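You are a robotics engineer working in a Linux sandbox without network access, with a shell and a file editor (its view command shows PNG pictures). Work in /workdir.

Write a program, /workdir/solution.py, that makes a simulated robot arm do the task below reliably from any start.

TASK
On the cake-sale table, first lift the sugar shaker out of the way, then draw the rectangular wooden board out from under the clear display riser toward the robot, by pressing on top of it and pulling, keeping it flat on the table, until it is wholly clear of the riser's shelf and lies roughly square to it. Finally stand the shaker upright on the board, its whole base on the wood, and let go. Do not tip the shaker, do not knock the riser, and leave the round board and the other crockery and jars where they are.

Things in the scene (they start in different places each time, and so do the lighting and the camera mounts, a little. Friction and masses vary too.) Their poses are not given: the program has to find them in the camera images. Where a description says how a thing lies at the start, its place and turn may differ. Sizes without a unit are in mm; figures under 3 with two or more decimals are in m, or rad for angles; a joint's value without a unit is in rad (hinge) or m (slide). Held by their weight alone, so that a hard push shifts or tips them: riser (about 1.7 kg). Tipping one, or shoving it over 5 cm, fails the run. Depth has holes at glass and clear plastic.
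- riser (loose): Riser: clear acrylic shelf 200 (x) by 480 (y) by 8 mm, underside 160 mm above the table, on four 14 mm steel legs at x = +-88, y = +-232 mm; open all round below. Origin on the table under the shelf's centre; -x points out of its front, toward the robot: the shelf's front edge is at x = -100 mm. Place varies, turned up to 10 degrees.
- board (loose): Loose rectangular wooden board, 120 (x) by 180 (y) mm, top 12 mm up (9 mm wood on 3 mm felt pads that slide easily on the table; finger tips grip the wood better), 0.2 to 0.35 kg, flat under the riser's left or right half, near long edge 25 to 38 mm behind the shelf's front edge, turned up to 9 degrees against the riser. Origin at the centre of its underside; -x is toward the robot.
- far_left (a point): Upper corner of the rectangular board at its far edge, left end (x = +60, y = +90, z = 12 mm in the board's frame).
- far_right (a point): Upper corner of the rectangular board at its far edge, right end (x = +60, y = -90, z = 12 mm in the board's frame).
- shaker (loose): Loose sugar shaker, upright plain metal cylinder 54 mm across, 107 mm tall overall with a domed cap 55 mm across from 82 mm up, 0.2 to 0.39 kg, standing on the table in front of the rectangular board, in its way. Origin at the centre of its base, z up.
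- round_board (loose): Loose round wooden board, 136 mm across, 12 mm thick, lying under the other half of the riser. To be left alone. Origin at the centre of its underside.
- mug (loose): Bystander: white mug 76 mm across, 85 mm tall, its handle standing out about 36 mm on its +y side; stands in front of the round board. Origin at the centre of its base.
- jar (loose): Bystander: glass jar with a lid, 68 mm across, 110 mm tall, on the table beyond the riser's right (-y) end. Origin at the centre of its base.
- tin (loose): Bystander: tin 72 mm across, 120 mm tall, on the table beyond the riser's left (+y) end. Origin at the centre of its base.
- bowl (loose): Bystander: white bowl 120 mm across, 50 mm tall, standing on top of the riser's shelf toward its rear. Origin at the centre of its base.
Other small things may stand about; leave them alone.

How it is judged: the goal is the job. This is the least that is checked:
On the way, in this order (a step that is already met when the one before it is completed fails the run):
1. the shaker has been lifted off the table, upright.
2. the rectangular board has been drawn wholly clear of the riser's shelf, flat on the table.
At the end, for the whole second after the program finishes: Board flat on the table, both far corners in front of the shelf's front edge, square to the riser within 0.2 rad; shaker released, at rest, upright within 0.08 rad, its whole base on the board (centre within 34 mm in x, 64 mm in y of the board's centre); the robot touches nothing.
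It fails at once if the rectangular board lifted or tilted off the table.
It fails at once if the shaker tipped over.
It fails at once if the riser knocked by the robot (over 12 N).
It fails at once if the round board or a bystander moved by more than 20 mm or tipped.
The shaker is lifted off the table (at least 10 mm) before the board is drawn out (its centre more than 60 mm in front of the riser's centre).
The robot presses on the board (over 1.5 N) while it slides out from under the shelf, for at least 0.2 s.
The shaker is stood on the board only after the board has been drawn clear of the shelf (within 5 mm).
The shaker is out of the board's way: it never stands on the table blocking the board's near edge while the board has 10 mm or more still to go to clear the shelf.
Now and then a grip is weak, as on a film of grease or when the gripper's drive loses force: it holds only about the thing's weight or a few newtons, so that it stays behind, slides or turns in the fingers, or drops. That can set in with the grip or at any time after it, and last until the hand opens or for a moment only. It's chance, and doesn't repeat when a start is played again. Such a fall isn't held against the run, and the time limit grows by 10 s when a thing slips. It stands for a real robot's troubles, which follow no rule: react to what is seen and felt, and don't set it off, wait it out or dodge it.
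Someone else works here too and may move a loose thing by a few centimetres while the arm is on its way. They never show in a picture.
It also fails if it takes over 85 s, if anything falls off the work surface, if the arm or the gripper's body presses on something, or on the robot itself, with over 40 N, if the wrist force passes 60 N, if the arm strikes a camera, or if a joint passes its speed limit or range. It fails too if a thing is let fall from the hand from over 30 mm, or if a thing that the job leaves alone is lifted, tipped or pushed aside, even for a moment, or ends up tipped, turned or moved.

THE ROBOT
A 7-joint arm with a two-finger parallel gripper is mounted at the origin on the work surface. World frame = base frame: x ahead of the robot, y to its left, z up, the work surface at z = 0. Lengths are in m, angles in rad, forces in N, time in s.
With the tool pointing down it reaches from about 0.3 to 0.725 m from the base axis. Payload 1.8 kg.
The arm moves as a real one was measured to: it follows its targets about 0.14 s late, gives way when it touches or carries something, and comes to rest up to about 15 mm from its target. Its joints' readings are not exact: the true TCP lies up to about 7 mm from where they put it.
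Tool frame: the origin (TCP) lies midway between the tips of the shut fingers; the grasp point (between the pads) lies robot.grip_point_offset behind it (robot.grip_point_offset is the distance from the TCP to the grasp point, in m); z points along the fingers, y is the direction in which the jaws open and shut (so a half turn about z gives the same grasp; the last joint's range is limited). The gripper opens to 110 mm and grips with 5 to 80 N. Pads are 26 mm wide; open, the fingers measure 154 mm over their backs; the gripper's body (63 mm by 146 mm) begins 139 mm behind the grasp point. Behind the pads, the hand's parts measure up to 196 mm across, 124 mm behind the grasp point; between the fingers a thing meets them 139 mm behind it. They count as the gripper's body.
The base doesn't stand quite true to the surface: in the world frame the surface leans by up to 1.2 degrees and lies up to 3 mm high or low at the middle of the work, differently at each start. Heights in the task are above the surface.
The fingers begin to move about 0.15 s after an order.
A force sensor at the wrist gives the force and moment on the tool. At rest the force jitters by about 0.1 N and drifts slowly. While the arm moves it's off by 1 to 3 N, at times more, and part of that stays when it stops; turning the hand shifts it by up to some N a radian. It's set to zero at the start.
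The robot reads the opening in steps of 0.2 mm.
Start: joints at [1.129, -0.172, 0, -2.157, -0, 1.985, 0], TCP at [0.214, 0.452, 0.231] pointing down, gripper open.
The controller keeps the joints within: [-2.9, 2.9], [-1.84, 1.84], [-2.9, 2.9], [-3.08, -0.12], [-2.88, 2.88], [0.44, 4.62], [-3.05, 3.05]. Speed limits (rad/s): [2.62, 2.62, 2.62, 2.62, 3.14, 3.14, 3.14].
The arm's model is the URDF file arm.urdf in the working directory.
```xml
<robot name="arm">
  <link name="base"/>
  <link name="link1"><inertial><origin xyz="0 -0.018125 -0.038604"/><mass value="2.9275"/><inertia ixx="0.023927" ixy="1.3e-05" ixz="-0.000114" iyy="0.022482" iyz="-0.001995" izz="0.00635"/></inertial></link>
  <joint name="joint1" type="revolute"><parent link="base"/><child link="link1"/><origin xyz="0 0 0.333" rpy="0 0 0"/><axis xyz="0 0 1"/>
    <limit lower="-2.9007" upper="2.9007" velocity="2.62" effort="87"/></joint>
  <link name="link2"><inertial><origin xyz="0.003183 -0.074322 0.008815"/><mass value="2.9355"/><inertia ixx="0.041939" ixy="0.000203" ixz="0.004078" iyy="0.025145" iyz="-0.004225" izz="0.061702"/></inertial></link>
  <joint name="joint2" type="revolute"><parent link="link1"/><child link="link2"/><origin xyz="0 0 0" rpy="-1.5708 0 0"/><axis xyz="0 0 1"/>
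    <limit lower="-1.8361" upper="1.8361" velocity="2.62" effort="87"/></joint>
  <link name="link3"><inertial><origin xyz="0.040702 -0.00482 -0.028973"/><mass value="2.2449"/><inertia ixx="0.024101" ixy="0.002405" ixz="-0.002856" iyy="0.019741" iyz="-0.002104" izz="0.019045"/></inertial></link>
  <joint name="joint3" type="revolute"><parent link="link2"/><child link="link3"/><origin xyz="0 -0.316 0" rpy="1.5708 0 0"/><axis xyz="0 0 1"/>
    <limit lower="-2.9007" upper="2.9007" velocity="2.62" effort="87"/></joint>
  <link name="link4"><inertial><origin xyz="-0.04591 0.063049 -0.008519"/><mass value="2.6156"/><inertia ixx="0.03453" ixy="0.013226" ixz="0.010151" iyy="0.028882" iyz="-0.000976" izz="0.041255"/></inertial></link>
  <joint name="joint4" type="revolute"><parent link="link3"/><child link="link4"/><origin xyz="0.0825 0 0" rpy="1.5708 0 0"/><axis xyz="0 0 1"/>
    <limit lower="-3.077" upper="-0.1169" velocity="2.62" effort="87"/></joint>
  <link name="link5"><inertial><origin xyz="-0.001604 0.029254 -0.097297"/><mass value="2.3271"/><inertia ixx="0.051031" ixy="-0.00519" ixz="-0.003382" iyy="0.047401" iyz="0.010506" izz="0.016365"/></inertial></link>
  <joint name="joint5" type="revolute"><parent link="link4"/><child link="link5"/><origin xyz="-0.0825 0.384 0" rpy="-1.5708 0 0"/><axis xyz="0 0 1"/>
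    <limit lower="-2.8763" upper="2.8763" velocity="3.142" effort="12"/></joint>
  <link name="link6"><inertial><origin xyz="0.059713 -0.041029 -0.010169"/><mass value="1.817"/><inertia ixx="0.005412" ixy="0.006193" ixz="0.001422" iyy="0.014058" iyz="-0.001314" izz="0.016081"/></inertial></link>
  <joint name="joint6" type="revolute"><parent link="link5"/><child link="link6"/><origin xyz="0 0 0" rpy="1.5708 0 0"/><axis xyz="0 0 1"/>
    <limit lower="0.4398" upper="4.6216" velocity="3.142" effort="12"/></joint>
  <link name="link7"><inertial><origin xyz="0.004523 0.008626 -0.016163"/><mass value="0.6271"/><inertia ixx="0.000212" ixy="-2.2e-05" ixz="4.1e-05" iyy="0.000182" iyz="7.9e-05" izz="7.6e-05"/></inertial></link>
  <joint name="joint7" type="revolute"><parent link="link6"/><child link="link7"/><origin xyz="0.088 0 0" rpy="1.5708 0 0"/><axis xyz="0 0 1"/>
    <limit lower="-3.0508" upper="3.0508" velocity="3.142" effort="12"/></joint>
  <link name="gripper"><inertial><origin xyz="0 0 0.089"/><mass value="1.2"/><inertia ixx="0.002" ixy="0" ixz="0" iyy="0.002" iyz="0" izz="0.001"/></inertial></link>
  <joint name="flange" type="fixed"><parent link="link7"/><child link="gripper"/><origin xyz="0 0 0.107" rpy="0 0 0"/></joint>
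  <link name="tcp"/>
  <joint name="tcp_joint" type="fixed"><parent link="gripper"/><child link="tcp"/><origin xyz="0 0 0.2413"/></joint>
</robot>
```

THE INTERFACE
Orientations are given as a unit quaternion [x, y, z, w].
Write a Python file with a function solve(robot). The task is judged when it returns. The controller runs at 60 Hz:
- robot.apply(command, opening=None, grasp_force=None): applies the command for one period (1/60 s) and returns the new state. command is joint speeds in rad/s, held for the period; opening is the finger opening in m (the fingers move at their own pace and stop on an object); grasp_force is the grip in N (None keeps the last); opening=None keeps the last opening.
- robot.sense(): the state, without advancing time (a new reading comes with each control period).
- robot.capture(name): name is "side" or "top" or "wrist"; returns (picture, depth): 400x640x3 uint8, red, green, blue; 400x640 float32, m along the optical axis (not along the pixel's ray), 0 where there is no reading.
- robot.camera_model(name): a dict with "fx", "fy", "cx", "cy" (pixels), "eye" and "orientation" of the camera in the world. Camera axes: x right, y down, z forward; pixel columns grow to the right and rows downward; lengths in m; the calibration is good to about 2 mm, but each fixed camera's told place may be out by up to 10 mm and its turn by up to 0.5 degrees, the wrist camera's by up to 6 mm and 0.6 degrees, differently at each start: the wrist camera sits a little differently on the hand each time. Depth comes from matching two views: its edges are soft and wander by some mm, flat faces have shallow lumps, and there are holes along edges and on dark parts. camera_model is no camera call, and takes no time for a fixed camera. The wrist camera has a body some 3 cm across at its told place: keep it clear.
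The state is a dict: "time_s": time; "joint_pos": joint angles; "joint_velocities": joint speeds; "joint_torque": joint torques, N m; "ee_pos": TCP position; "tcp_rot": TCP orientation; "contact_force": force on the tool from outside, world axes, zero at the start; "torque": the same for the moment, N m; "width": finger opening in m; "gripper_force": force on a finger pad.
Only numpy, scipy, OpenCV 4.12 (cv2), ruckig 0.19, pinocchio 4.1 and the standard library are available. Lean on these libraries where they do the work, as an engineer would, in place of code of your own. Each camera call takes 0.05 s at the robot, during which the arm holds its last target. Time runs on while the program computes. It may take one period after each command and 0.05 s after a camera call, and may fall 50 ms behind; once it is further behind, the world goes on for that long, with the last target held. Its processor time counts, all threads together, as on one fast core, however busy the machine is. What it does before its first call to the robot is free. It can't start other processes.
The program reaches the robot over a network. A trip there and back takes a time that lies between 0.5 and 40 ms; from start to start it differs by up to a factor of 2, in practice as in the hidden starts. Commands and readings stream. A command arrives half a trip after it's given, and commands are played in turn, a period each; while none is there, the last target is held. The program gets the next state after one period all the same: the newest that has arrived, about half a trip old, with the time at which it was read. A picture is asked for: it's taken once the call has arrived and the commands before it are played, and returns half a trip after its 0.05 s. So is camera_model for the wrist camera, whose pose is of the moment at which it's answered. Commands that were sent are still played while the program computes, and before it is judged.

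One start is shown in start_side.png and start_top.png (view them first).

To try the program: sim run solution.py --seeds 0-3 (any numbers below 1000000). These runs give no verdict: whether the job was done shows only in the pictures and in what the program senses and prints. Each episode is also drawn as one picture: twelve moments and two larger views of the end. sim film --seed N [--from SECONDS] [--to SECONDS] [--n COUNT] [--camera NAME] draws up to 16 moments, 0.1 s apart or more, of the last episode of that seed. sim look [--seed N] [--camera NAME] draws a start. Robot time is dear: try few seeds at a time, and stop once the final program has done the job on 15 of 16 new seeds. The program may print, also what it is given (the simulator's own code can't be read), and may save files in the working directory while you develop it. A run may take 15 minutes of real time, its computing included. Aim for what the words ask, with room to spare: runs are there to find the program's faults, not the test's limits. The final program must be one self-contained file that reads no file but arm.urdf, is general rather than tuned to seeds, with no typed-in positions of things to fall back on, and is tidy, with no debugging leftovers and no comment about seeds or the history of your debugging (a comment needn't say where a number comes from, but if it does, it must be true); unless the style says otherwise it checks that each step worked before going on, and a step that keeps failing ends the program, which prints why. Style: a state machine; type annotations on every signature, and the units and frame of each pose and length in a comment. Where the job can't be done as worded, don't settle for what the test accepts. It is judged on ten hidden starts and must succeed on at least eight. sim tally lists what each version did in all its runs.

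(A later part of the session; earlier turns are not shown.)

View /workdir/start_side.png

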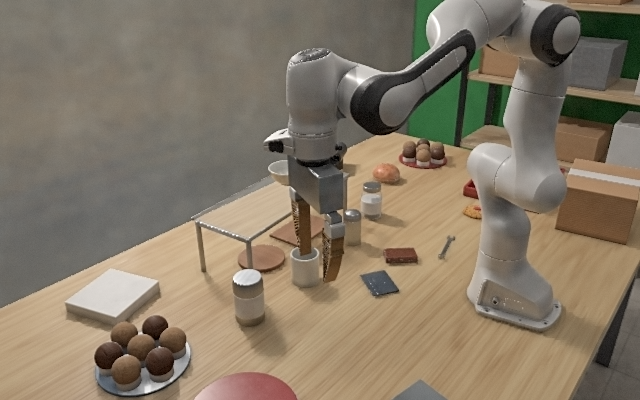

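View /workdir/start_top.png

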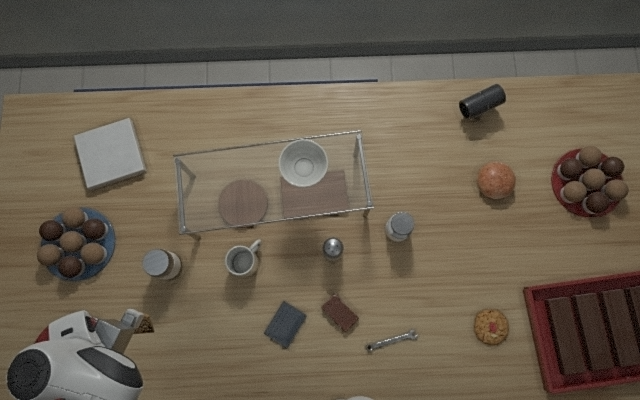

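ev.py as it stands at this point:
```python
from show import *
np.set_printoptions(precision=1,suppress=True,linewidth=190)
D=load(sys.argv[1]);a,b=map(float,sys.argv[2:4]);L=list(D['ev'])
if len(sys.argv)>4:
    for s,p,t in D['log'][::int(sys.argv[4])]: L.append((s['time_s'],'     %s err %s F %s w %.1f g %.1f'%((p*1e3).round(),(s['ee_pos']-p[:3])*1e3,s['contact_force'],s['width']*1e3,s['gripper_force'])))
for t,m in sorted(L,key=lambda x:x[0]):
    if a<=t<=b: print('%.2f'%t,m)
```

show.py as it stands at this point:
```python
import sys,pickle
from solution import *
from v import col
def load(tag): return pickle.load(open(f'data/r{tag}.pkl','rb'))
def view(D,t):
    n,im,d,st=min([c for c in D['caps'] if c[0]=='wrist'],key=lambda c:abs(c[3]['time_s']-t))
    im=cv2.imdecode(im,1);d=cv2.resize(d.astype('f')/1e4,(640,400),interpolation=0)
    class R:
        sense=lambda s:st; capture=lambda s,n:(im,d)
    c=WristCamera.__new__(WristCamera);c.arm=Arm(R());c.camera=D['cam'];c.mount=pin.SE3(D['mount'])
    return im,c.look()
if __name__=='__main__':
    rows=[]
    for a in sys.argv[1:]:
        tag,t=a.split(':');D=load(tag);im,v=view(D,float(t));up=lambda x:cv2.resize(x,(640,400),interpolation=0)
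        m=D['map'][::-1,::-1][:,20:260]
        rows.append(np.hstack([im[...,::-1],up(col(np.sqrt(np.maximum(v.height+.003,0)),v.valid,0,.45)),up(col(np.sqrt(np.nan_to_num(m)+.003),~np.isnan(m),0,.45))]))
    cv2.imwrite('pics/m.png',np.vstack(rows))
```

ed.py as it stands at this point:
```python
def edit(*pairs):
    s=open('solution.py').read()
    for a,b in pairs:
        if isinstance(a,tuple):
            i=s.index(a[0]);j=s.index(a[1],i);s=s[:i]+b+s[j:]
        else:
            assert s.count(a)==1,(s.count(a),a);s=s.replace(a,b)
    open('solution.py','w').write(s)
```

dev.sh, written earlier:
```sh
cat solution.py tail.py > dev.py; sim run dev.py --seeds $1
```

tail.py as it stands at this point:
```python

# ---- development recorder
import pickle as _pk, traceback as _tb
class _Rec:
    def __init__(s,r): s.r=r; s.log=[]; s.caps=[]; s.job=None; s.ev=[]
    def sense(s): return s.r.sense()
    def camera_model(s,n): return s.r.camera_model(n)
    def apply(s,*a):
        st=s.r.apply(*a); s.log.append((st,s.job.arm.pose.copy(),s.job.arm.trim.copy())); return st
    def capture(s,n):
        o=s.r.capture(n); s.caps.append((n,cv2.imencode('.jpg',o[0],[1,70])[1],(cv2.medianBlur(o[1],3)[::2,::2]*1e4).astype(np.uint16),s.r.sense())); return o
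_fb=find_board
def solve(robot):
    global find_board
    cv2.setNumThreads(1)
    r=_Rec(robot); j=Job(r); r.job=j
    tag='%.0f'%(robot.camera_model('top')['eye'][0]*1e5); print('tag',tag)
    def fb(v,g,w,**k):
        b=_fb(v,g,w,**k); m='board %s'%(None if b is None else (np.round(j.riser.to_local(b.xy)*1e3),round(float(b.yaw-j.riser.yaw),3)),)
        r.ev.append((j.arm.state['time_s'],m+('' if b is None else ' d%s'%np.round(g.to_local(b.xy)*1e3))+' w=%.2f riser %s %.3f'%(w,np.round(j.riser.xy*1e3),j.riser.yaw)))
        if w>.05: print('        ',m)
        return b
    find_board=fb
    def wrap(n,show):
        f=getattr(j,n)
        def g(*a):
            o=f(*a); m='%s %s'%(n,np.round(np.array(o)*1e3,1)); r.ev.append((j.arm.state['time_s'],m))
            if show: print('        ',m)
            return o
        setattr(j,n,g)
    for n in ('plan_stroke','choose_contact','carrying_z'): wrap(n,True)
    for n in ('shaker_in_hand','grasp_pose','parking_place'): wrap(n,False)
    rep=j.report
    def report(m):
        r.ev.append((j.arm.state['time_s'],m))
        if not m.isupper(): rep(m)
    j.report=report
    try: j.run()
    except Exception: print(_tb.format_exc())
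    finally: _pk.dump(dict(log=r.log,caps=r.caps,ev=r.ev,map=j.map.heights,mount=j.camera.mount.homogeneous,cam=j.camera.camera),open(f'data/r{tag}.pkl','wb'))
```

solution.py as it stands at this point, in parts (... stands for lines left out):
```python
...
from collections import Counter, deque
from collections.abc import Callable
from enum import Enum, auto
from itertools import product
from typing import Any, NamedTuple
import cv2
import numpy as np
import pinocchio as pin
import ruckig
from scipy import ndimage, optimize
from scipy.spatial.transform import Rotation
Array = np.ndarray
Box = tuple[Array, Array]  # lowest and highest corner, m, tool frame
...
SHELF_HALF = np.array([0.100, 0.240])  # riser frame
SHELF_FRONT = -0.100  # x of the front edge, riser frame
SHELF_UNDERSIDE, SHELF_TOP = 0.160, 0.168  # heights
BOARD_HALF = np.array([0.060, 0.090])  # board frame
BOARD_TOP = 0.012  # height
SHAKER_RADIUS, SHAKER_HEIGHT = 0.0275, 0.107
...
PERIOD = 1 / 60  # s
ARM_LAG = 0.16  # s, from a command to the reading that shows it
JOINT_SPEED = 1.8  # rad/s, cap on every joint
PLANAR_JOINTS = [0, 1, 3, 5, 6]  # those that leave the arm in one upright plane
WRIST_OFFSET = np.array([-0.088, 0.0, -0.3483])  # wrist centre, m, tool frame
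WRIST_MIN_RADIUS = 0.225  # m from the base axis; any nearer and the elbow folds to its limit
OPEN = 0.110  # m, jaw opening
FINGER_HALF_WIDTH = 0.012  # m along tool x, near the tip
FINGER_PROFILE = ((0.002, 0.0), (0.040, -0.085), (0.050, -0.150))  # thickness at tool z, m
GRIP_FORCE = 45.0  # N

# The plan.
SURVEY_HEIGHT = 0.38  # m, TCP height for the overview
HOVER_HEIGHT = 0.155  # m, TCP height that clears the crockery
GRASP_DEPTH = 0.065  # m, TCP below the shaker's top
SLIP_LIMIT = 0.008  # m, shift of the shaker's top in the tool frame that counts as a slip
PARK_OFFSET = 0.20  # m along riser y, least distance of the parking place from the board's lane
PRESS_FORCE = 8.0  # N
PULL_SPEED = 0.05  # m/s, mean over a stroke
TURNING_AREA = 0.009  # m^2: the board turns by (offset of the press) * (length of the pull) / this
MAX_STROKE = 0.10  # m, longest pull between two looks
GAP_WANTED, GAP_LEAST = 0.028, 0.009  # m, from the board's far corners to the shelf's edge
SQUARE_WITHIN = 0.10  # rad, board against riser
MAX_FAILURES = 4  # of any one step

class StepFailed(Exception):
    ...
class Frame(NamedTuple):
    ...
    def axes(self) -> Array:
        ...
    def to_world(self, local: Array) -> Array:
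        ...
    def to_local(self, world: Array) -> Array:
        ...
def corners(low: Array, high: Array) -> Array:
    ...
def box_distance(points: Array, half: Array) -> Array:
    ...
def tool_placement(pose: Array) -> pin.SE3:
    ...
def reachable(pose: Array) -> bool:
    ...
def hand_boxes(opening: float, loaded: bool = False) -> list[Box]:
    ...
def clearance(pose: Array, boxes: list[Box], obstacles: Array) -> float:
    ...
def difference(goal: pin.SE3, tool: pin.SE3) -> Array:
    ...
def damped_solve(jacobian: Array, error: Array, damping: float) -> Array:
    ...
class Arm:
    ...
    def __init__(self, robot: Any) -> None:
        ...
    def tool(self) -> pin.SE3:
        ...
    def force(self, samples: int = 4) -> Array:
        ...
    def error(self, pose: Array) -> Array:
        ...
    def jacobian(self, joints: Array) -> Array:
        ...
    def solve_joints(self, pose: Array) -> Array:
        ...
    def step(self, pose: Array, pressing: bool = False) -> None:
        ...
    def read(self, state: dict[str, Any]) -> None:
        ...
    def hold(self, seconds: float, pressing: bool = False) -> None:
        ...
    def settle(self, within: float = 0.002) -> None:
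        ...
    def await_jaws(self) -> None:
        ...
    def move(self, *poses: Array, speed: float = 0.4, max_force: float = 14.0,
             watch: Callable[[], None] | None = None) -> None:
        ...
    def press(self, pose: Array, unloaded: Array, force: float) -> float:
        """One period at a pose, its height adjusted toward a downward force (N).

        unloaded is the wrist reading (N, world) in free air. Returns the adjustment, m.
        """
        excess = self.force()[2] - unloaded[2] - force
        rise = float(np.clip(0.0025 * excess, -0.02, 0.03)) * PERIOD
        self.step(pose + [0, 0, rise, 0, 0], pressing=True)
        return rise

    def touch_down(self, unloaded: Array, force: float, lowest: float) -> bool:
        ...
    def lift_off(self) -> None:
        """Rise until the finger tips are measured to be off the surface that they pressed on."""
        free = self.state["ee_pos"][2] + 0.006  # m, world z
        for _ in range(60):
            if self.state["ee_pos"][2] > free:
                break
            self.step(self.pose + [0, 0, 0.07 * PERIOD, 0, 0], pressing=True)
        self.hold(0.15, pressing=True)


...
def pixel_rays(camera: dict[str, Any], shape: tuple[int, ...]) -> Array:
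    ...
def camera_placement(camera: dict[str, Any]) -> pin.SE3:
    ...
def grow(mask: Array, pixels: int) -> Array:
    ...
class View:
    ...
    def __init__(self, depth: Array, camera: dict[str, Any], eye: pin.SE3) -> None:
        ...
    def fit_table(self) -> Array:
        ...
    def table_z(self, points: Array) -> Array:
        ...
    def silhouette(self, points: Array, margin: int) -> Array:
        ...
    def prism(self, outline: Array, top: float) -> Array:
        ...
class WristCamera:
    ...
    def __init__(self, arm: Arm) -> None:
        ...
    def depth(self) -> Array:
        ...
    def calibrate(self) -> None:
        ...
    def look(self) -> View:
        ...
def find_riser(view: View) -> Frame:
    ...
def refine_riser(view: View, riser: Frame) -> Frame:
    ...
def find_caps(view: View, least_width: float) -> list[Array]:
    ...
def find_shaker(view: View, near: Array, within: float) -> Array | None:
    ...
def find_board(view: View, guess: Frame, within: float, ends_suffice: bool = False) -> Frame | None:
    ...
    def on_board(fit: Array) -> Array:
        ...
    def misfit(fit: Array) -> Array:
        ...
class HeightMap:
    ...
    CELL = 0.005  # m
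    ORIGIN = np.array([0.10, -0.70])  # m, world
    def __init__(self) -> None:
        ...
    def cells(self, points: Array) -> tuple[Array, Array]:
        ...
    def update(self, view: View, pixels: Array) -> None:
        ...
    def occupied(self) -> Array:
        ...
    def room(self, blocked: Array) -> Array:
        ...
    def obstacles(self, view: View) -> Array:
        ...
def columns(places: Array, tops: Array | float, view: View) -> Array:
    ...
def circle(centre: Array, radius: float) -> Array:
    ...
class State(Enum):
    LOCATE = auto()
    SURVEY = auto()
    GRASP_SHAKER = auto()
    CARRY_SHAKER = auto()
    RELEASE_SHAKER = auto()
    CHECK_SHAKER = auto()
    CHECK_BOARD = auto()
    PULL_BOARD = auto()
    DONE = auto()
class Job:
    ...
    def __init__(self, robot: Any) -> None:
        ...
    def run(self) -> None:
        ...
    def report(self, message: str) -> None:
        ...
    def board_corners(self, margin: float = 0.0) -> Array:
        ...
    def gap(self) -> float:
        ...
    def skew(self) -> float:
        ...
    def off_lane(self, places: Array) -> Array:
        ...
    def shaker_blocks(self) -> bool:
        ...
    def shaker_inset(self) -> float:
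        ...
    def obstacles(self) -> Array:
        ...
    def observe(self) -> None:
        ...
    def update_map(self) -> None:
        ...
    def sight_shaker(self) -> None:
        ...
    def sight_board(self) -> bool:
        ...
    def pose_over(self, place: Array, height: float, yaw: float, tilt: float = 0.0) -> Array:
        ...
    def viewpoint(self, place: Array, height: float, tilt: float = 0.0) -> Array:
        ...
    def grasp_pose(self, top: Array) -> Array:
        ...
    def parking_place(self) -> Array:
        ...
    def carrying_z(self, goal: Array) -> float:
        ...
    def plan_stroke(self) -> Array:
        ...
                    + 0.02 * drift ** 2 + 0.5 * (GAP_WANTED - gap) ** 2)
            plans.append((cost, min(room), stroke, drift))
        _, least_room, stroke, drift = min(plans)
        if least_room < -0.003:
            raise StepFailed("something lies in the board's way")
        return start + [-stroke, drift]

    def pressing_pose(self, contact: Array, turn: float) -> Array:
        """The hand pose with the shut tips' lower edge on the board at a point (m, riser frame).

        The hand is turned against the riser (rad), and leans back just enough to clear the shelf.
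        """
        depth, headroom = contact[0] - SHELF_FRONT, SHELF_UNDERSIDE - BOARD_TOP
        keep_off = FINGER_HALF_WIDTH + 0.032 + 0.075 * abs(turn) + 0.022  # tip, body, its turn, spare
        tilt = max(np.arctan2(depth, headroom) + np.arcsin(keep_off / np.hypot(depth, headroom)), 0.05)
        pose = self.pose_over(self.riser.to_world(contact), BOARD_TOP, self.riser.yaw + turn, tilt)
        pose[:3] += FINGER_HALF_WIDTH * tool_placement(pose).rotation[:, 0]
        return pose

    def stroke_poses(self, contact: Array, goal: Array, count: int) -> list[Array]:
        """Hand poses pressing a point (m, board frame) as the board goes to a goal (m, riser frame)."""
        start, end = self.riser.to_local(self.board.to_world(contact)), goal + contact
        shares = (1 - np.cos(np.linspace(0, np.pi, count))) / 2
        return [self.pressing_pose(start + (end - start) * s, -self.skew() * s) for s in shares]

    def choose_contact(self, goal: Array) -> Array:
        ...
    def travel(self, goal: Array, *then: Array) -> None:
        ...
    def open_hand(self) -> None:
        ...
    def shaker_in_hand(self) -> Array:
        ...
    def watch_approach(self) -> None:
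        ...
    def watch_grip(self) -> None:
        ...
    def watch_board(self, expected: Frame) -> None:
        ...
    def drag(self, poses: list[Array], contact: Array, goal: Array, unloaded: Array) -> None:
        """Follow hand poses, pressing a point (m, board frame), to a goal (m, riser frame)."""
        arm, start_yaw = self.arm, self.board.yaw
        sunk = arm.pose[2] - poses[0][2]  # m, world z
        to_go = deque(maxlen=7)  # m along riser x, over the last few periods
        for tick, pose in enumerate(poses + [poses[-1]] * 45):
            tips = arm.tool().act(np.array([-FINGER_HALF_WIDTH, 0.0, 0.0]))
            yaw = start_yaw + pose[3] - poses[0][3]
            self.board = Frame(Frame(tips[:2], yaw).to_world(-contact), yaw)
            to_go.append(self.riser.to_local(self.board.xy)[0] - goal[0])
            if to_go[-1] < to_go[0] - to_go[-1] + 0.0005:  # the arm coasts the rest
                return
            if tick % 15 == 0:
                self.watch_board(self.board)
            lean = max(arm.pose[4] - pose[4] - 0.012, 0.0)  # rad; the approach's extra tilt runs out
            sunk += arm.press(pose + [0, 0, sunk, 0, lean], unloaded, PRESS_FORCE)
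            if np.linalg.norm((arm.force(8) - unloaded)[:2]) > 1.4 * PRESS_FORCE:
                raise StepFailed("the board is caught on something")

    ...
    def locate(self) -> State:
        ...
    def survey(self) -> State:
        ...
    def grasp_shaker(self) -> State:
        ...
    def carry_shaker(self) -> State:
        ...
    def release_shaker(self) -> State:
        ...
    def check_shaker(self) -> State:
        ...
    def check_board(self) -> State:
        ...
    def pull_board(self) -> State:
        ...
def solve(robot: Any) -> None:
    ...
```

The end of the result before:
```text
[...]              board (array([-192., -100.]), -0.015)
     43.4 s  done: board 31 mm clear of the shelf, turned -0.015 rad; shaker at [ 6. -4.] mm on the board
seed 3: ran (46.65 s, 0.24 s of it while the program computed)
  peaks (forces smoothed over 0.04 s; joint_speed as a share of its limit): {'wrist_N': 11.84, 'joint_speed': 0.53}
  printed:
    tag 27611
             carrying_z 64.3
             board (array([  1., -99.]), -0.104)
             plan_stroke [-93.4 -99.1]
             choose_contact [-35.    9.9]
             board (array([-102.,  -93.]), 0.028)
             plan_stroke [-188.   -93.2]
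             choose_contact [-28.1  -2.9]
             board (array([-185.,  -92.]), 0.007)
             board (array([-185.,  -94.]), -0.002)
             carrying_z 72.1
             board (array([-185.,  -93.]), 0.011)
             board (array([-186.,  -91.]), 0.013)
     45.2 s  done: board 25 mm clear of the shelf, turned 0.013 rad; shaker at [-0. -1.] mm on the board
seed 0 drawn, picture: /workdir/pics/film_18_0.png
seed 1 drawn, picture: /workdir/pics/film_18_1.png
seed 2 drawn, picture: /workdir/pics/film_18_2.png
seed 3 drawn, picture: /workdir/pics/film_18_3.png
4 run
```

```bash
cd /workdir; python3 ev.py 29997 16 34 | grep -v in_hand; python3 ev.py 29997 4 15.5 12;  python3 ev.py 29997 26 29 8; python3 show.py 29997:17 29997:24.3 29997:27.7 29997:47.3
```

View /workdir/pics/m.png

```text
16.88 board (array([  -7., -122.]), -0.027) d[  0. -14.] w=0.06 riser [585.  85.] 0.162
16.88 PULL_BOARD
16.88 plan_stroke [ -91.1 -122.4]
16.88 choose_contact [-35.    2.9]
20.82 board (array([  -6., -123.]), -0.008) d[ 0. -0.] w=0.04 riser [585.  85.] 0.162
21.12 board (array([  -7., -123.]), -0.013) d[-4. -0.] w=0.04 riser [585.  85.] 0.162
21.43 board (array([ -14., -121.]), 0.063) d[-10.   2.] w=0.04 riser [585.  85.] 0.162
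21.73 board None w=0.04 riser [585.  85.] 0.162
22.02 board (array([ -46., -121.]), 0.041) d[-9.  1.] w=0.04 riser [585.  85.] 0.162
22.32 board (array([ -66., -119.]), -0.007) d[0. 0.] w=0.04 riser [585.  85.] 0.162
23.21 CHECK_BOARD
23.99 board (array([ -97., -116.]), 0.01) d[-18.   1.] w=0.06 riser [587.  85.] 0.160
23.99 PULL_BOARD
23.99 plan_stroke [-175.  -116.2]
23.99 choose_contact [-33.2  -1.2]
26.43 board (array([ -95., -116.]), 0.014) d[0. 1.] w=0.04 riser [587.  85.] 0.160
26.73 board (array([ -96., -116.]), -0.016) d[0. 0.] w=0.04 riser [587.  85.] 0.160
27.03 board (array([-102., -115.]), 0.008) d[-0. -0.] w=0.04 riser [587.  85.] 0.160
27.33 board (array([-105., -116.]), -0.009) d[11. -4.] w=0.04 riser [587.  85.] 0.160
27.63 board (array([-105., -121.]), -0.051) d[16. -7.] w=0.04 riser [587.  85.] 0.160
28.32 PULL_BOARD failed: the board does not keep its place under the finger tips
28.32 CHECK_BOARD
29.17 board (array([-133., -119.]), 0.016) d[-27.  -0.] w=0.06 riser [587.  86.] 0.164
29.17 PULL_BOARD
29.17 plan_stroke [-175.  -119.3]
29.17 choose_contact [-12.   -3.4]
31.87 board (array([-132., -120.]), 0.006) d[ 0. -0.] w=0.04 riser [587.  86.] 0.164
32.17 board (array([-133., -119.]), 0.016) d[-0.  0.] w=0.04 riser [587.  86.] 0.164
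32.48 board (array([-144., -119.]), -0.022) d[-0. -2.] w=0.04 riser [587.  86.] 0.164
32.77 board (array([-146., -120.]), -0.001) d[-0. -3.] w=0.04 riser [587.  86.] 0.164
33.08 board (array([-159., -122.]), 0.025) d[-0. -2.] w=0.04 riser [587.  86.] 0.164
33.83 CHECK_BOARD
4.17 grasp_pose [435.5 -71.8  50.1 161.7   0. ]
4.22      [433. -70. 160. 164.   0.] err [ 4.  -2.2  3.6] F [-0.8 -0.5  0.1] w 109.9 g 0.0
4.42      [433. -71. 149. 164.   0.] err [ 4.2 -1.4 18. ] F [-0.1 -0.3  1. ] w 109.9 g 0.0
4.47 shaker_in_hand [-3.3 -0.8 54.3]
4.67      [434. -71. 125. 163.   0.] err [-1.6 -0.1 26. ] F [-0.1 -0.7 -0. ] w 109.9 g 0.0
4.77 shaker_in_hand [ 1.7  1.4 33.1]
4.92      [434. -71. 101. 163.   0.] err [-4.9  0.8 21.3] F [-1.4  0.3 -0.4] w 109.9 g 0.0
5.08 shaker_in_hand [ 3.1  2.7 -1.4]
5.17      [435. -71.  77. 162.   0.] err [-3.2  0.7 16.5] F [-1.1 -0.7  0.2] w 109.9 g 0.0
5.38 shaker_in_hand [ -0.1   1.7 -33.3]
5.42      [435. -72.  56. 162.   0.] err [-1.1  0.6 13.2] F [-0.9 -0.4 -1.4] w 109.9 g 0.0
5.62      [436. -72.  50. 162.   0.] err [-1.1  0.6  3.9] F [-1.2  0.4 -0.3] w 109.9 g 0.0
5.81 shaker_in_hand [ -1.4   1.8 -62. ]
5.88      [436. -72.  50. 162.   0.] err [-0.8  0.6  0.2] F [-0.9 -0.2  0.3] w 109.9 g 0.0
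6.08      [436. -72.  50. 162.   0.] err [-0.2  0.5  0.4] F [-0.9 -0.1  0.5] w 79.0 g 0.0
6.28      [436. -72.  50. 162.   0.] err [0.3 0.4 0.5] F [-1.1  0.1  0.3] w 65.6 g 0.0
6.47      [436. -72.  50. 162.   0.] err [0.6 0.3 0.6] F [-0.5 -1.1 -0.1] w 53.7 g 0.4
6.67      [436. -72.  50. 162.   0.] err [0.7 0.3 0.6] F [-0.5 -0.  -1.2] w 50.9 g 46.1
6.76 shaker_in_hand [ -3.8   1.2 -61.8]
6.76 CARRY_SHAKER
6.76 parking_place [ 360. -265.]
6.76 grasp_pose [ 360.  -265.    49.7  161.7    0. ]
6.76 carrying_z 74.1
6.92      [436. -72.  54. 162.   0.] err [ 0.7  0.3 -2.9] F [-0.5  0.2 -1. ] w 50.9 g 46.1
7.06 shaker_in_hand [ -3.6   1.2 -61.8]
7.17      [436. -72.  67. 162.   0.] err [  0.5   0.4 -16.6] F [-0.9  0.3 -3.7] w 50.9 g 46.1
7.36 shaker_in_hand [ -3.8   1.2 -61.8]
7.42      [436. -72.  74. 162.   0.] err [ -1.3   0.7 -13.2] F [-1.1 -0.1 -3.2] w 50.9 g 46.1
7.66 shaker_in_hand [ -3.7   1.2 -61.8]
7.67      [436. -72.  74. 162.   0.] err [ 0.2  0.4 -2. ] F [-0.5 -0.7 -2.9] w 50.9 g 46.1
7.88      [432. -81.  74. 162.   0.] err [ 3.1  9.  -0.7] F [-0.4  0.7 -3.3] w 50.9 g 46.1
7.96 shaker_in_hand [ -3.4   1.1 -61.7]
8.12      [ 422. -106.   74.  162.    0.] err [ 9.  20.5 -0.9] F [ 0.4  1.3 -3.2] w 50.9 g 46.1
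8.26 shaker_in_hand [ -4.    1.2 -61.7]
8.38      [ 412. -132.   74.  162.    0.] err [10.3 13.2  0.2] F [-0.7 -0.2 -1.2] w 50.9 g 46.1
8.56 shaker_in_hand [ -3.8   1.2 -61.7]
8.62      [ 402. -158.   74.  162.    0.] err [ 8.3 11.3  0.4] F [-0.4  0.7 -3.3] w 50.9 g 46.1
8.86 shaker_in_hand [ -3.5   1.1 -61.8]
8.88      [ 392. -184.   74.  162.    0.] err [ 6.1 12.5  0.5] F [-1.2 -1.  -3.1] w 50.9 g 46.1
9.07      [ 382. -210.   74.  162.    0.] err [ 7.  18.4  0.7] F [-0.9 -0.1 -3.4] w 50.9 g 46.1
9.16 shaker_in_hand [ -3.6   1.2 -61.8]
9.32      [ 372. -236.   74.  162.    0.] err [ 3.7 19.1  0.6] F [-1.   0.3 -2.8] w 50.9 g 46.1
9.46 shaker_in_hand [ -3.3   1.2 -61.7]
9.57      [ 362. -259.   74.  162.    0.] err [-1.4 18.1  1.2] F [-0.8  1.4 -2. ] w 50.9 g 46.1
9.76 shaker_in_hand [ -3.7   1.2 -61.8]
9.82      [ 360. -265.   74.  162.    0.] err [-5.   6.4  4.9] F [-0.8 -0.5 -2.5] w 50.9 g 46.1
10.03      [ 360. -265.   74.  162.    0.] err [-3.6  4.4  5.8] F [-0.9  0.  -3.1] w 50.9 g 46.1
10.22      [ 360. -265.   74.  162.    0.] err [-1.9  3.7  3.2] F [-0.5 -0.1 -2.8] w 50.9 g 46.1
10.36 RELEASE_SHAKER
10.47      [ 360. -265.   74.  162.    0.] err [ 0.1  2.2 -0.6] F [-0.3  0.  -3.2] w 50.9 g 46.1
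10.68      [ 360. -265.   72.  162.    0.] err [1.  1.5 1.1] F [-0.8  0.  -3. ] w 50.9 g 46.1
10.88      [ 360. -265.   68.  162.    0.] err [1.7 0.9 3.8] F [-0.8  0.3 -2.7] w 50.9 g 46.1
11.07      [ 360. -265.   64.  162.    0.] err [ 2.4 -0.1  4.3] F [-1.2  0.2 -2.4] w 50.9 g 46.1
11.28      [ 360. -265.   60.  162.    0.] err [ 2.4 -1.2  4.3] F [-0.9  0.3 -3.1] w 50.9 g 46.1
11.47      [ 360. -265.   56.  162.    0.] err [ 2.5 -1.9  4.7] F [-0.4 -0.5 -3.3] w 50.9 g 46.1
11.68      [ 360. -265.   52.  162.    0.] err [ 1.6 -1.3  4.7] F [-0.9 -0.7 -3.3] w 50.9 g 46.1
11.88      [ 360. -265.   48.  162.    0.] err [ 0.3 -0.3  4.7] F [-1.2 -0.1 -2.7] w 50.9 g 46.1
12.07      [ 360. -265.   45.  162.    0.] err [ 0.8 -0.8  7.5] F [-1.2  0.6  0.8] w 50.9 g 46.1
12.28      [ 360. -265.   43.  162.    0.] err [ 0.9 -0.9  9.2] F [-1.6  0.9  3.1] w 50.9 g 46.0
12.47      [ 360. -265.   43.  162.    0.] err [ 1.1 -1.1  8.9] F [-0.9 -0.1  0.5] w 57.3 g 0.0
12.68      [ 360. -265.   43.  162.    0.] err [ 0.7 -0.8  7.3] F [-0.7  0.5  0.9] w 73.1 g 0.0
12.88      [ 360. -265.   43.  162.    0.] err [ 0.5 -0.6  7. ] F [-0.8  0.4  0.3] w 89.0 g 0.0
12.96 CHECK_SHAKER
13.07      [ 360. -265.   45.  162.    0.] err [ 0.4 -0.5  4.8] F [-1.   0.6  0.5] w 105.0 g 0.0
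13.28      [ 360. -265.   79.  162.    0.] err [  0.2  -0.4 -28.3] F [-0.5  0.6 -1.2] w 109.9 g 0.0
13.47      [ 360. -265.  135.  162.    0.] err [ -0.3  -0.1 -56.1] F [-2.2 -1.4 -1.7] w 109.9 g 0.0
13.68      [ 360. -265.  162.  162.    0.] err [  3.8  -3.3 -22.3] F [ 0.  -1.2  1.6] w 109.9 g 0.0
13.88      [ 360. -265.  171.  162.    0.] err [ 2.1 -2.1 -1. ] F [-0.4 -0.   1.4] w 109.9 g 0.0
14.07      [ 360. -265.  171.  162.    0.] err [-0.2 -0.4  0.2] F [-0.6  0.3  0.1] w 109.9 g 0.0
14.12 CHECK_BOARD
14.32      [ 362. -254.  170.  162.    0.] err [ -3.8 -10.   -0.2] F [-1.  -0.   0.4] w 101.0 g 0.0
14.53      [ 375. -201.  168.  162.    0.] err [-12.4 -49.9  -2. ] F [-2.7 -1.7  0.2] w 51.8 g 0.0
14.72      [ 393. -122.  164.  162.    0.] err [ -9.2 -65.3  -6. ] F [-1.4 -1.5 -0. ] w 50.1 g 0.0
14.93      [406. -66. 162. 162.   0.] err [ -2.9 -36.   -5.3] F [ 0.1  0.6 -0.7] w 50.1 g 0.0
15.12      [415. -52. 153. 162.  20.] err [-5.5 -2.9  2.8] F [-1.1  2.   0.5] w 50.1 g 0.0
15.32      [429. -50. 128. 162. 127.] err [-4.  -5.9 17.1] F [ 0.  -0.5 -0.1] w 50.1 g 0.0
26.05      [489. -50.  20. 160. 265.] err [ 0.8 -0.1  2.4] F [-0.  -0.3  0.3] w 0.4 g 0.0
26.18      [489. -50.  17. 160. 265.] err [ 0.8 -0.1  2.5] F [-0.9  0.2 -0.2] w 0.4 g 0.0
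26.32      [489. -50.  15. 160. 265.] err [ 1.2 -0.1  3. ] F [-1.6  0.2  3. ] w 0.4 g 1.6
26.43 board (array([ -95., -116.]), 0.014) d[0. 1.] w=0.04 riser [587.  85.] 0.160
26.50      [488. -50.  14. 160. 251.] err [ 1.6 -0.1  4. ] F [-3.3  0.3  4.4] w 0.4 g 2.3
26.63      [486. -50.  13. 160. 234.] err [3.6 0.3 5. ] F [-2.3  0.1  5.2] w 0.4 g 2.6
26.73 board (array([ -96., -116.]), -0.016) d[0. 0.] w=0.04 riser [587.  85.] 0.160
26.82      [481. -51.  11. 159. 197.] err [7.6 1.2 6.8] F [ 0.1 -0.6  2.4] w 0.4 g 1.2
26.95      [474. -52.   9. 158. 146.] err [11.3  2.7  8.2] F [1.1 0.6 3.9] w 0.4 g 1.6
27.03 board (array([-102., -115.]), 0.008) d[-0. -0.] w=0.04 riser [587.  85.] 0.160
27.13      [465. -54.   7. 157.  82.] err [12.2  4.9  9.7] F [ 1.5 -0.8  3.5] w 0.4 g 1.7
27.27      [455. -55.   5. 156.  50.] err [15.   6.8 10.7] F [1.6 0.4 3.9] w 0.4 g 1.8
27.33 board (array([-105., -116.]), -0.009) d[11. -4.] w=0.04 riser [587.  85.] 0.160
27.45      [444. -57.   5. 154.  50.] err [20.9  6.6 10.8] F [1.9 2.5 6.6] w 0.4 g 3.6
27.58      [434. -58.   5. 153.  50.] err [29.7  7.2 10.2] F [ 3.2  3.5 10.7] w 0.4 g 5.4
27.63 board (array([-105., -121.]), -0.051) d[16. -7.] w=0.04 riser [587.  85.] 0.160
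27.77      [434. -58.  14. 153.  50.] err [23.4  3.5  1.3] F [2.7 1.3 6.7] w 0.4 g 3.5
27.90      [434. -58.  24. 153.  50.] err [11.1  0.2 -7.4] F [ 1.5 -0.2  2.2] w 0.4 g 1.3
28.03      [434. -58.  33. 153.  50.] err [ -4.6  -1.3 -15.7] F [-0.6  0.7 -0.5] w 0.4 g 0.0
28.17      [434. -58.  42. 153.  50.] err [-12.6  -0.9 -20.7] F [-1.2  1.  -0.7] w 0.4 g 0.0
28.30      [434. -58.  42. 153.  50.] err [-11.   -1.  -12.6] F [-0.6 -0.4 -0.2] w 0.4 g 0.0
28.32 PULL_BOARD failed: the board does not keep its place under the finger tips
28.32 CHECK_BOARD
28.43      [435. -58.  42. 153.  55.] err [-8.1 -1.3 -7.7] F [-1.  -0.6 -0.3] w 0.4 g 0.0
28.57      [438. -59.  43. 156.  92.] err [-8.1 -1.2 -6.5] F [-1.  -0.6 -0.1] w 26.4 g 0.0
28.70      [442. -60.  44. 159. 136.] err [-3.6 -1.5 -5.9] F [-0.7 -0.6 -0.5] w 48.6 g 0.0
28.83      [443. -60.  44. 160. 150.] err [-0.9 -1.5 -5.5] F [-0.7  0.4 -0.1] w 49.8 g 0.0
28.97      [443. -60.  44. 160. 150.] err [-3.3 -0.4 -4.5] F [-1.1 -0.2 -0.4] w 50.1 g 0.0
```

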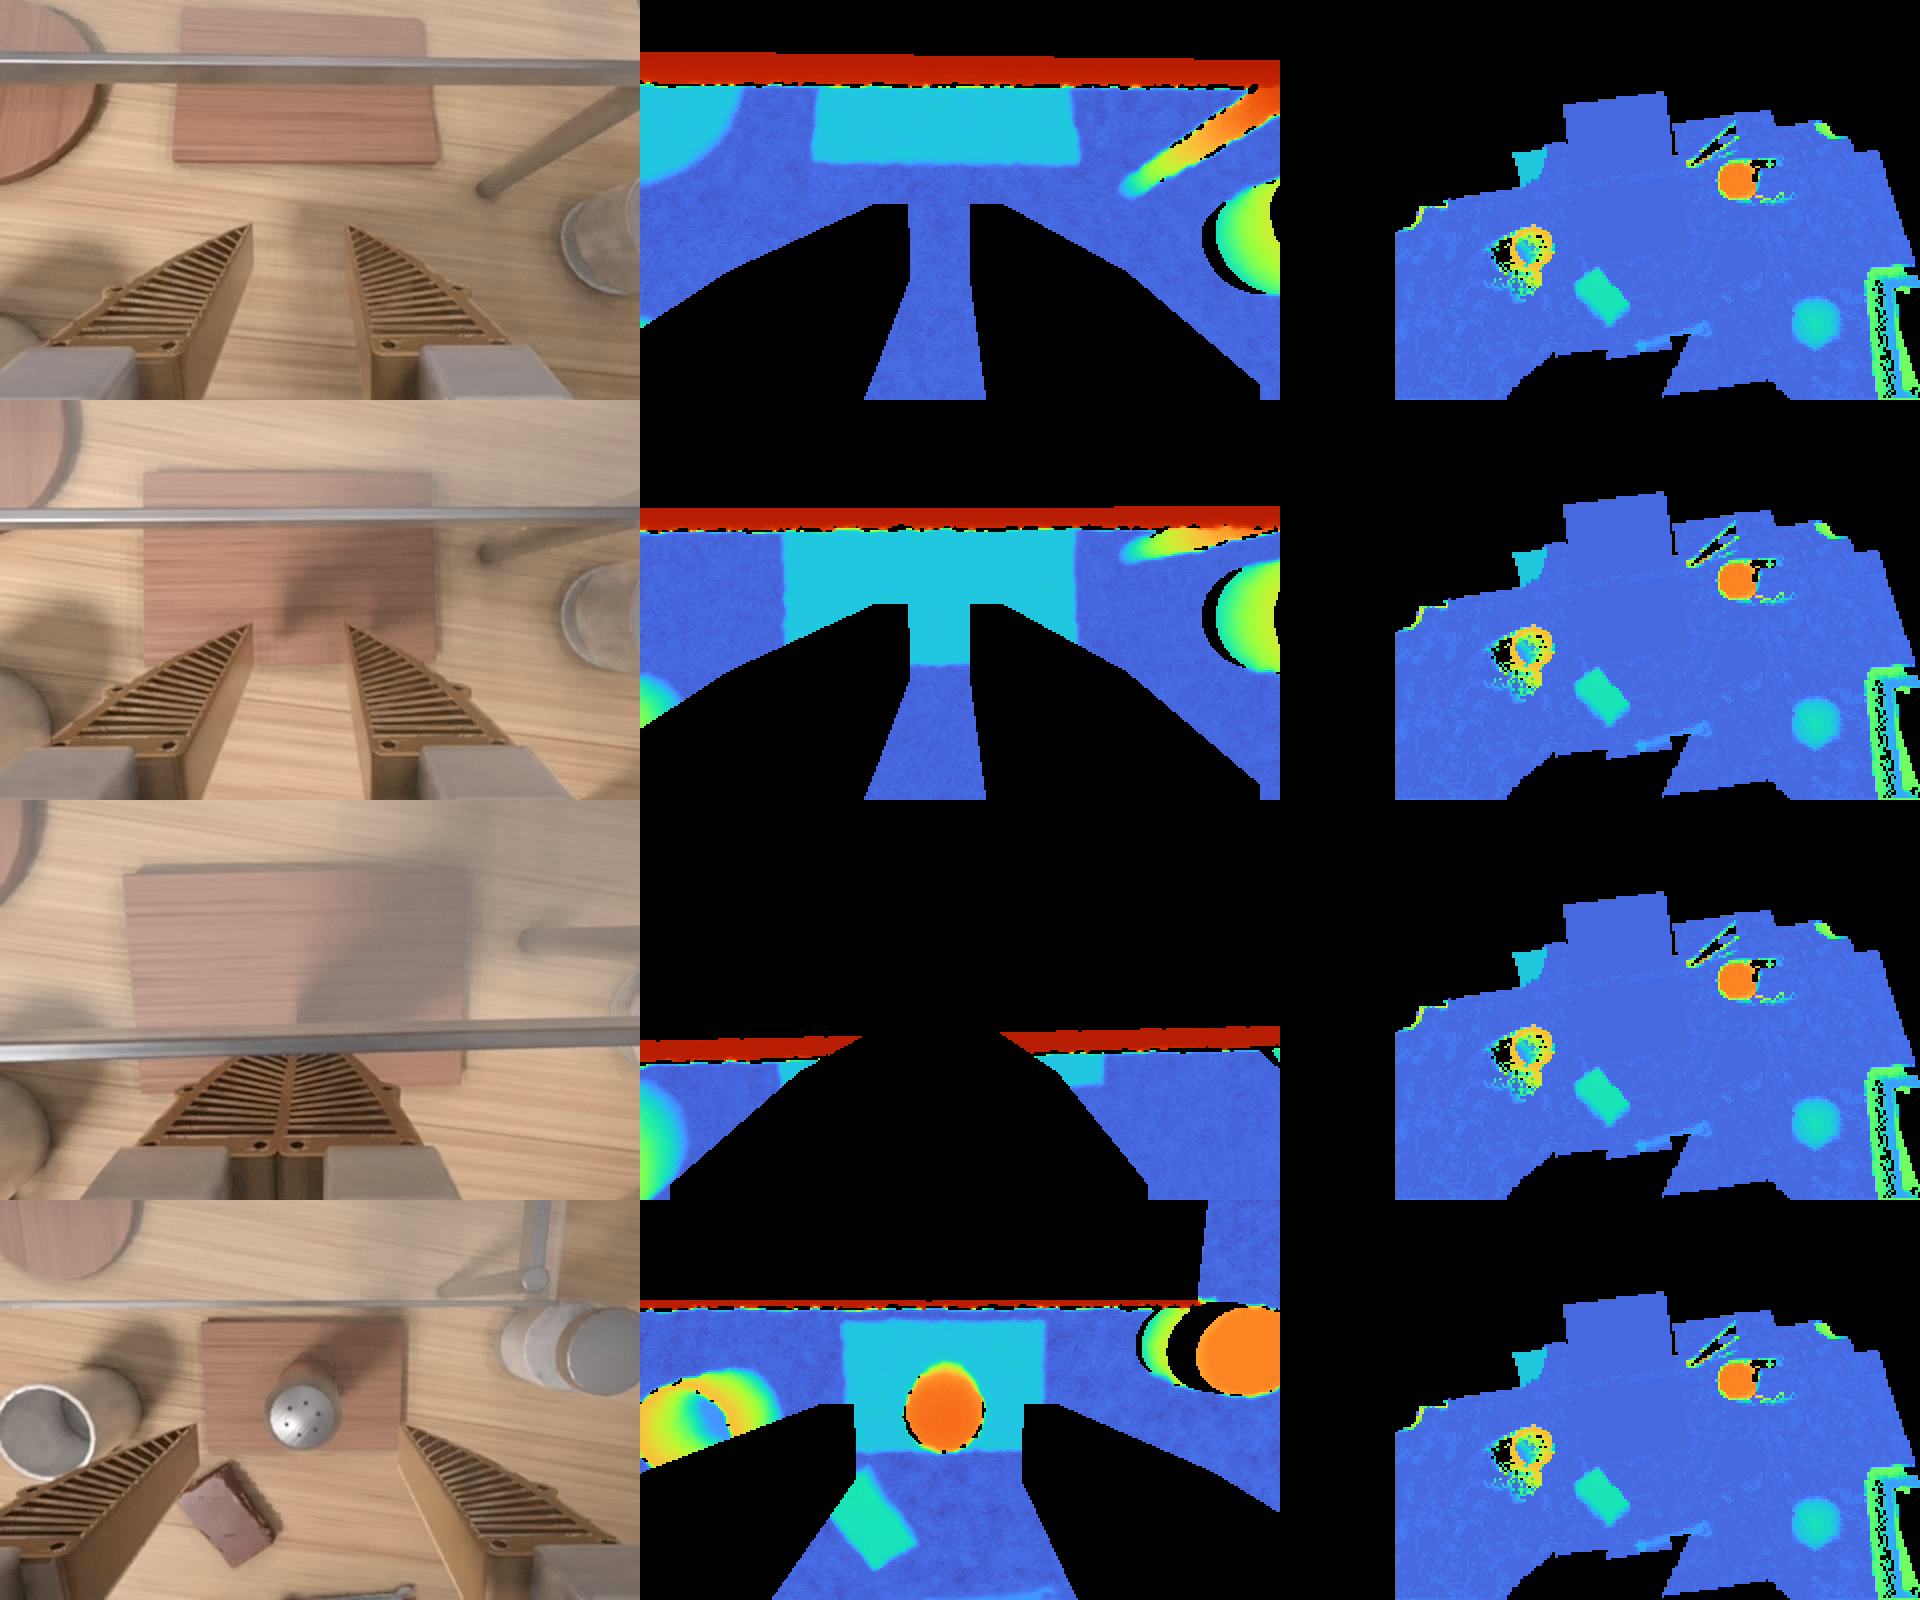

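```bash
cd /workdir; python3 - <<'E'
from ed import edit
edit(
("np.clip(0.0025 * excess, -0.02, 0.03)","np.clip(0.004 * excess, -0.022, 0.03)"),
("PRESS_FORCE = 8.0","PRESS_FORCE = 9.0"),
("PULL_SPEED = 0.05 ","PULL_SPEED = 0.042 "),
('''        """Rise until the finger tips are measured to be off the surface that they pressed on."""
''','''        """Stop where the TCP is, and rise until it is measured to be off what it pressed on."""
        self.pose[:2] = self.expected[:2] = self.state["ee_pos"][:2]
'''),
("contact: Array, turn: float) -> Array:","contact: Array, turn: float, least_tilt: float = 0.05) -> Array:"),
("and leans back just enough to clear the shelf.","and tilted (rad) enough to clear the shelf."),
("        tilt = max(np.arctan2(depth, headroom) + np.arcsin(keep_off / np.hypot(depth, headroom)), 0.05)\n        pose = self.pose_over(self.riser.to_world(contact), BOARD_TOP, self.riser.yaw + turn, tilt)",
"        tilt = np.arctan2(depth, headroom) + np.arcsin(keep_off / np.hypot(depth, headroom))\n        pose = self.pose_over(self.riser.to_world(contact), BOARD_TOP, self.riser.yaw + turn,\n                              max(tilt, least_tilt))"),
("        return [self.pressing_pose(start + (end - start) * s, -self.skew() * s) for s in shares]",
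"""        tilts = self.pressing_pose(start, 0.0)[4], self.pressing_pose(end, -self.skew())[4]
        return [self.pressing_pose(start + (end - start) * share, -self.skew() * share,
                                   np.interp(share, [0, 1], tilts)) for share in shares]"""),
("enumerate(poses + [poses[-1]] * 45)","enumerate([poses[0]] * 20 + poses + [poses[-1]] * 45)"),
)
s=open('tail.py').read()
s=s.replace("    try: j.run()\n","""    a=robot.capture('top')[0]; home=j.arm.pose.copy()
    try:
        j.run()
        if j.arm.state['width']>.1:
            j.arm.move(np.r_[j.arm.pose[:2],.3,j.arm.pose[3],0],home+[0,0,.07,0,0],speed=.6); j.arm.hold(.2)
            cv2.imwrite(f'data/t{tag}.png',np.hstack([a,robot.capture('top')[0]])[...,::-1])
""")
s=s.replace("if w>.05: print('        ',m)","if w>.05 and (b is None or not j.board_out): print('        ',m)").replace("('plan_stroke','choose_contact','carrying_z'): wrap(n,True)","('plan_stroke','choose_contact','carrying_z'): wrap(n,n=='carrying_z')")
open('tail.py','w').write(s)
E
cat > diffs.py <<'E'
import cv2,numpy as np,glob,os,sys
fs=sorted(glob.glob('data/t*.png'),key=os.path.getmtime)[-int(sys.argv[1]):];T=[]
for f in fs:
    im=cv2.imread(f);a,b=im[90:380,90:550],im[90:380,730:1190]
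    d=cv2.convertScaleAbs(cv2.absdiff(cv2.blur(a,(2,2)),cv2.blur(b,(2,2))),alpha=5)
    T.append(cv2.putText(np.hstack([b,d]),f[6:-4],(5,20),0,.7,(0,255,255),2))
if len(T)%2:T.append(T[0]*0)
cv2.imwrite('pics/d.png',np.vstack([np.hstack(T[i:i+2]) for i in range(0,len(T),2)]))
E
sh dev.sh 4,8,14,20,33,35 | grep -v drawn; python3 diffs.py 6
```

View /workdir/pics/d.png

```text
seed 4: ran (8.44 s, 0.05 s of it while the program computed)
  peaks (forces smoothed over 0.04 s; joint_speed as a share of its limit): {'wrist_N': 3.53, 'joint_speed': 0.56}
  printed:
    tag 29510
      4.8 s  GRASP_SHAKER failed: there is no room for the fingers around the shaker
      4.8 s  GRASP_SHAKER failed: there is no room for the fingers around the shaker
      4.8 s  GRASP_SHAKER failed: there is no room for the fingers around the shaker
      4.8 s  GRASP_SHAKER failed: there is no room for the fingers around the shaker
      4.8 s  giving up: GRASP_SHAKER keeps failing
seed 8: ran (54.47 s, 0.17 s of it while the program computed)
  peaks (forces smoothed over 0.04 s; joint_speed as a share of its limit): {'wrist_N': 12.78, 'joint_speed': 0.55}
  printed:
    tag 32037
             carrying_z 74.1
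             board (array([ -2., 110.]), -0.031)
             board (array([-106.,  102.]), 0.023)
             board (array([-190.,  100.]), 0.006)
             carrying_z 76.8
     36.1 s  CARRY_SHAKER failed: the shaker slipped by 28 mm in the fingers
     38.5 s  the shaker is down but was not felt to land
             carrying_z 76.5
     51.0 s  done: board 30 mm clear of the shelf, turned 0.008 rad; shaker at [-4.  1.] mm on the board
seed 14: ran (60.89 s, 0.35 s of it while the program computed)
  peaks (forces smoothed over 0.04 s; joint_speed as a share of its limit): {'wrist_N': 12.41, 'joint_speed': 0.54}
  printed:
    tag 29632
             carrying_z 70.8
             board (array([-1., 94.]), 0.063)
     22.2 s  PULL_BOARD failed: the board does not keep its place under the finger tips
             board (array([ 4., 96.]), 0.065)
     30.2 s  PULL_BOARD failed: the board does not keep its place under the finger tips
             board (array([ 0., 96.]), 0.054)
             board (array([-102.,   99.]), 0.03)
             board (array([-194.,  114.]), -0.02)
             carrying_z 70.9
     57.4 s  done: board 34 mm clear of the shelf, turned -0.021 rad; shaker at [1. 1.] mm on the board
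seed 20: ran (47.58 s, 0.17 s of it while the program computed)
  peaks (forces smoothed over 0.04 s; joint_speed as a share of its limit): {'wrist_N': 13.0, 'joint_speed': 0.62}
  printed:
    tag 29438
             carrying_z 75.0
             board (array([ -5., 105.]), 0.147)
             board (array([-105.,  101.]), -0.045)
             board (array([-193.,  106.]), 0.002)
             carrying_z 76.3
     43.9 s  done: board 33 mm clear of the shelf, turned 0.003 rad; shaker at [2. 5.] mm on the board
seed 33: ran (8.52 s, 0.05 s of it while the program computed)
  peaks (forces smoothed over 0.04 s; joint_speed as a share of its limit): {'wrist_N': 3.27, 'joint_speed': 0.71}
  printed:
    tag 33072
      4.5 s  GRASP_SHAKER failed: there is no room for the fingers around the shaker
      4.5 s  GRASP_SHAKER failed: there is no room for the fingers around the shaker
      4.5 s  GRASP_SHAKER failed: there is no room for the fingers around the shaker
      4.5 s  GRASP_SHAKER failed: there is no room for the fingers around the shaker
      4.5 s  giving up: GRASP_SHAKER keeps failing
seed 35: ran (47.23 s, 0.23 s of it while the program computed)
  peaks (forces smoothed over 0.04 s; joint_speed as a share of its limit): {'wrist_N': 13.75, 'joint_speed': 0.64}
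  printed:
    tag 30955
             carrying_z 101.7
             board (array([-10.,  98.]), 0.127)
             board (array([-99., 100.]), -0.037)
             board (array([-183.,  104.]), -0.001)
             board None
             carrying_z 70.9
     43.5 s  done: board 22 mm clear of the shelf, turned -0.004 rad; shaker at [-0. -1.] mm on the board
6 run
```

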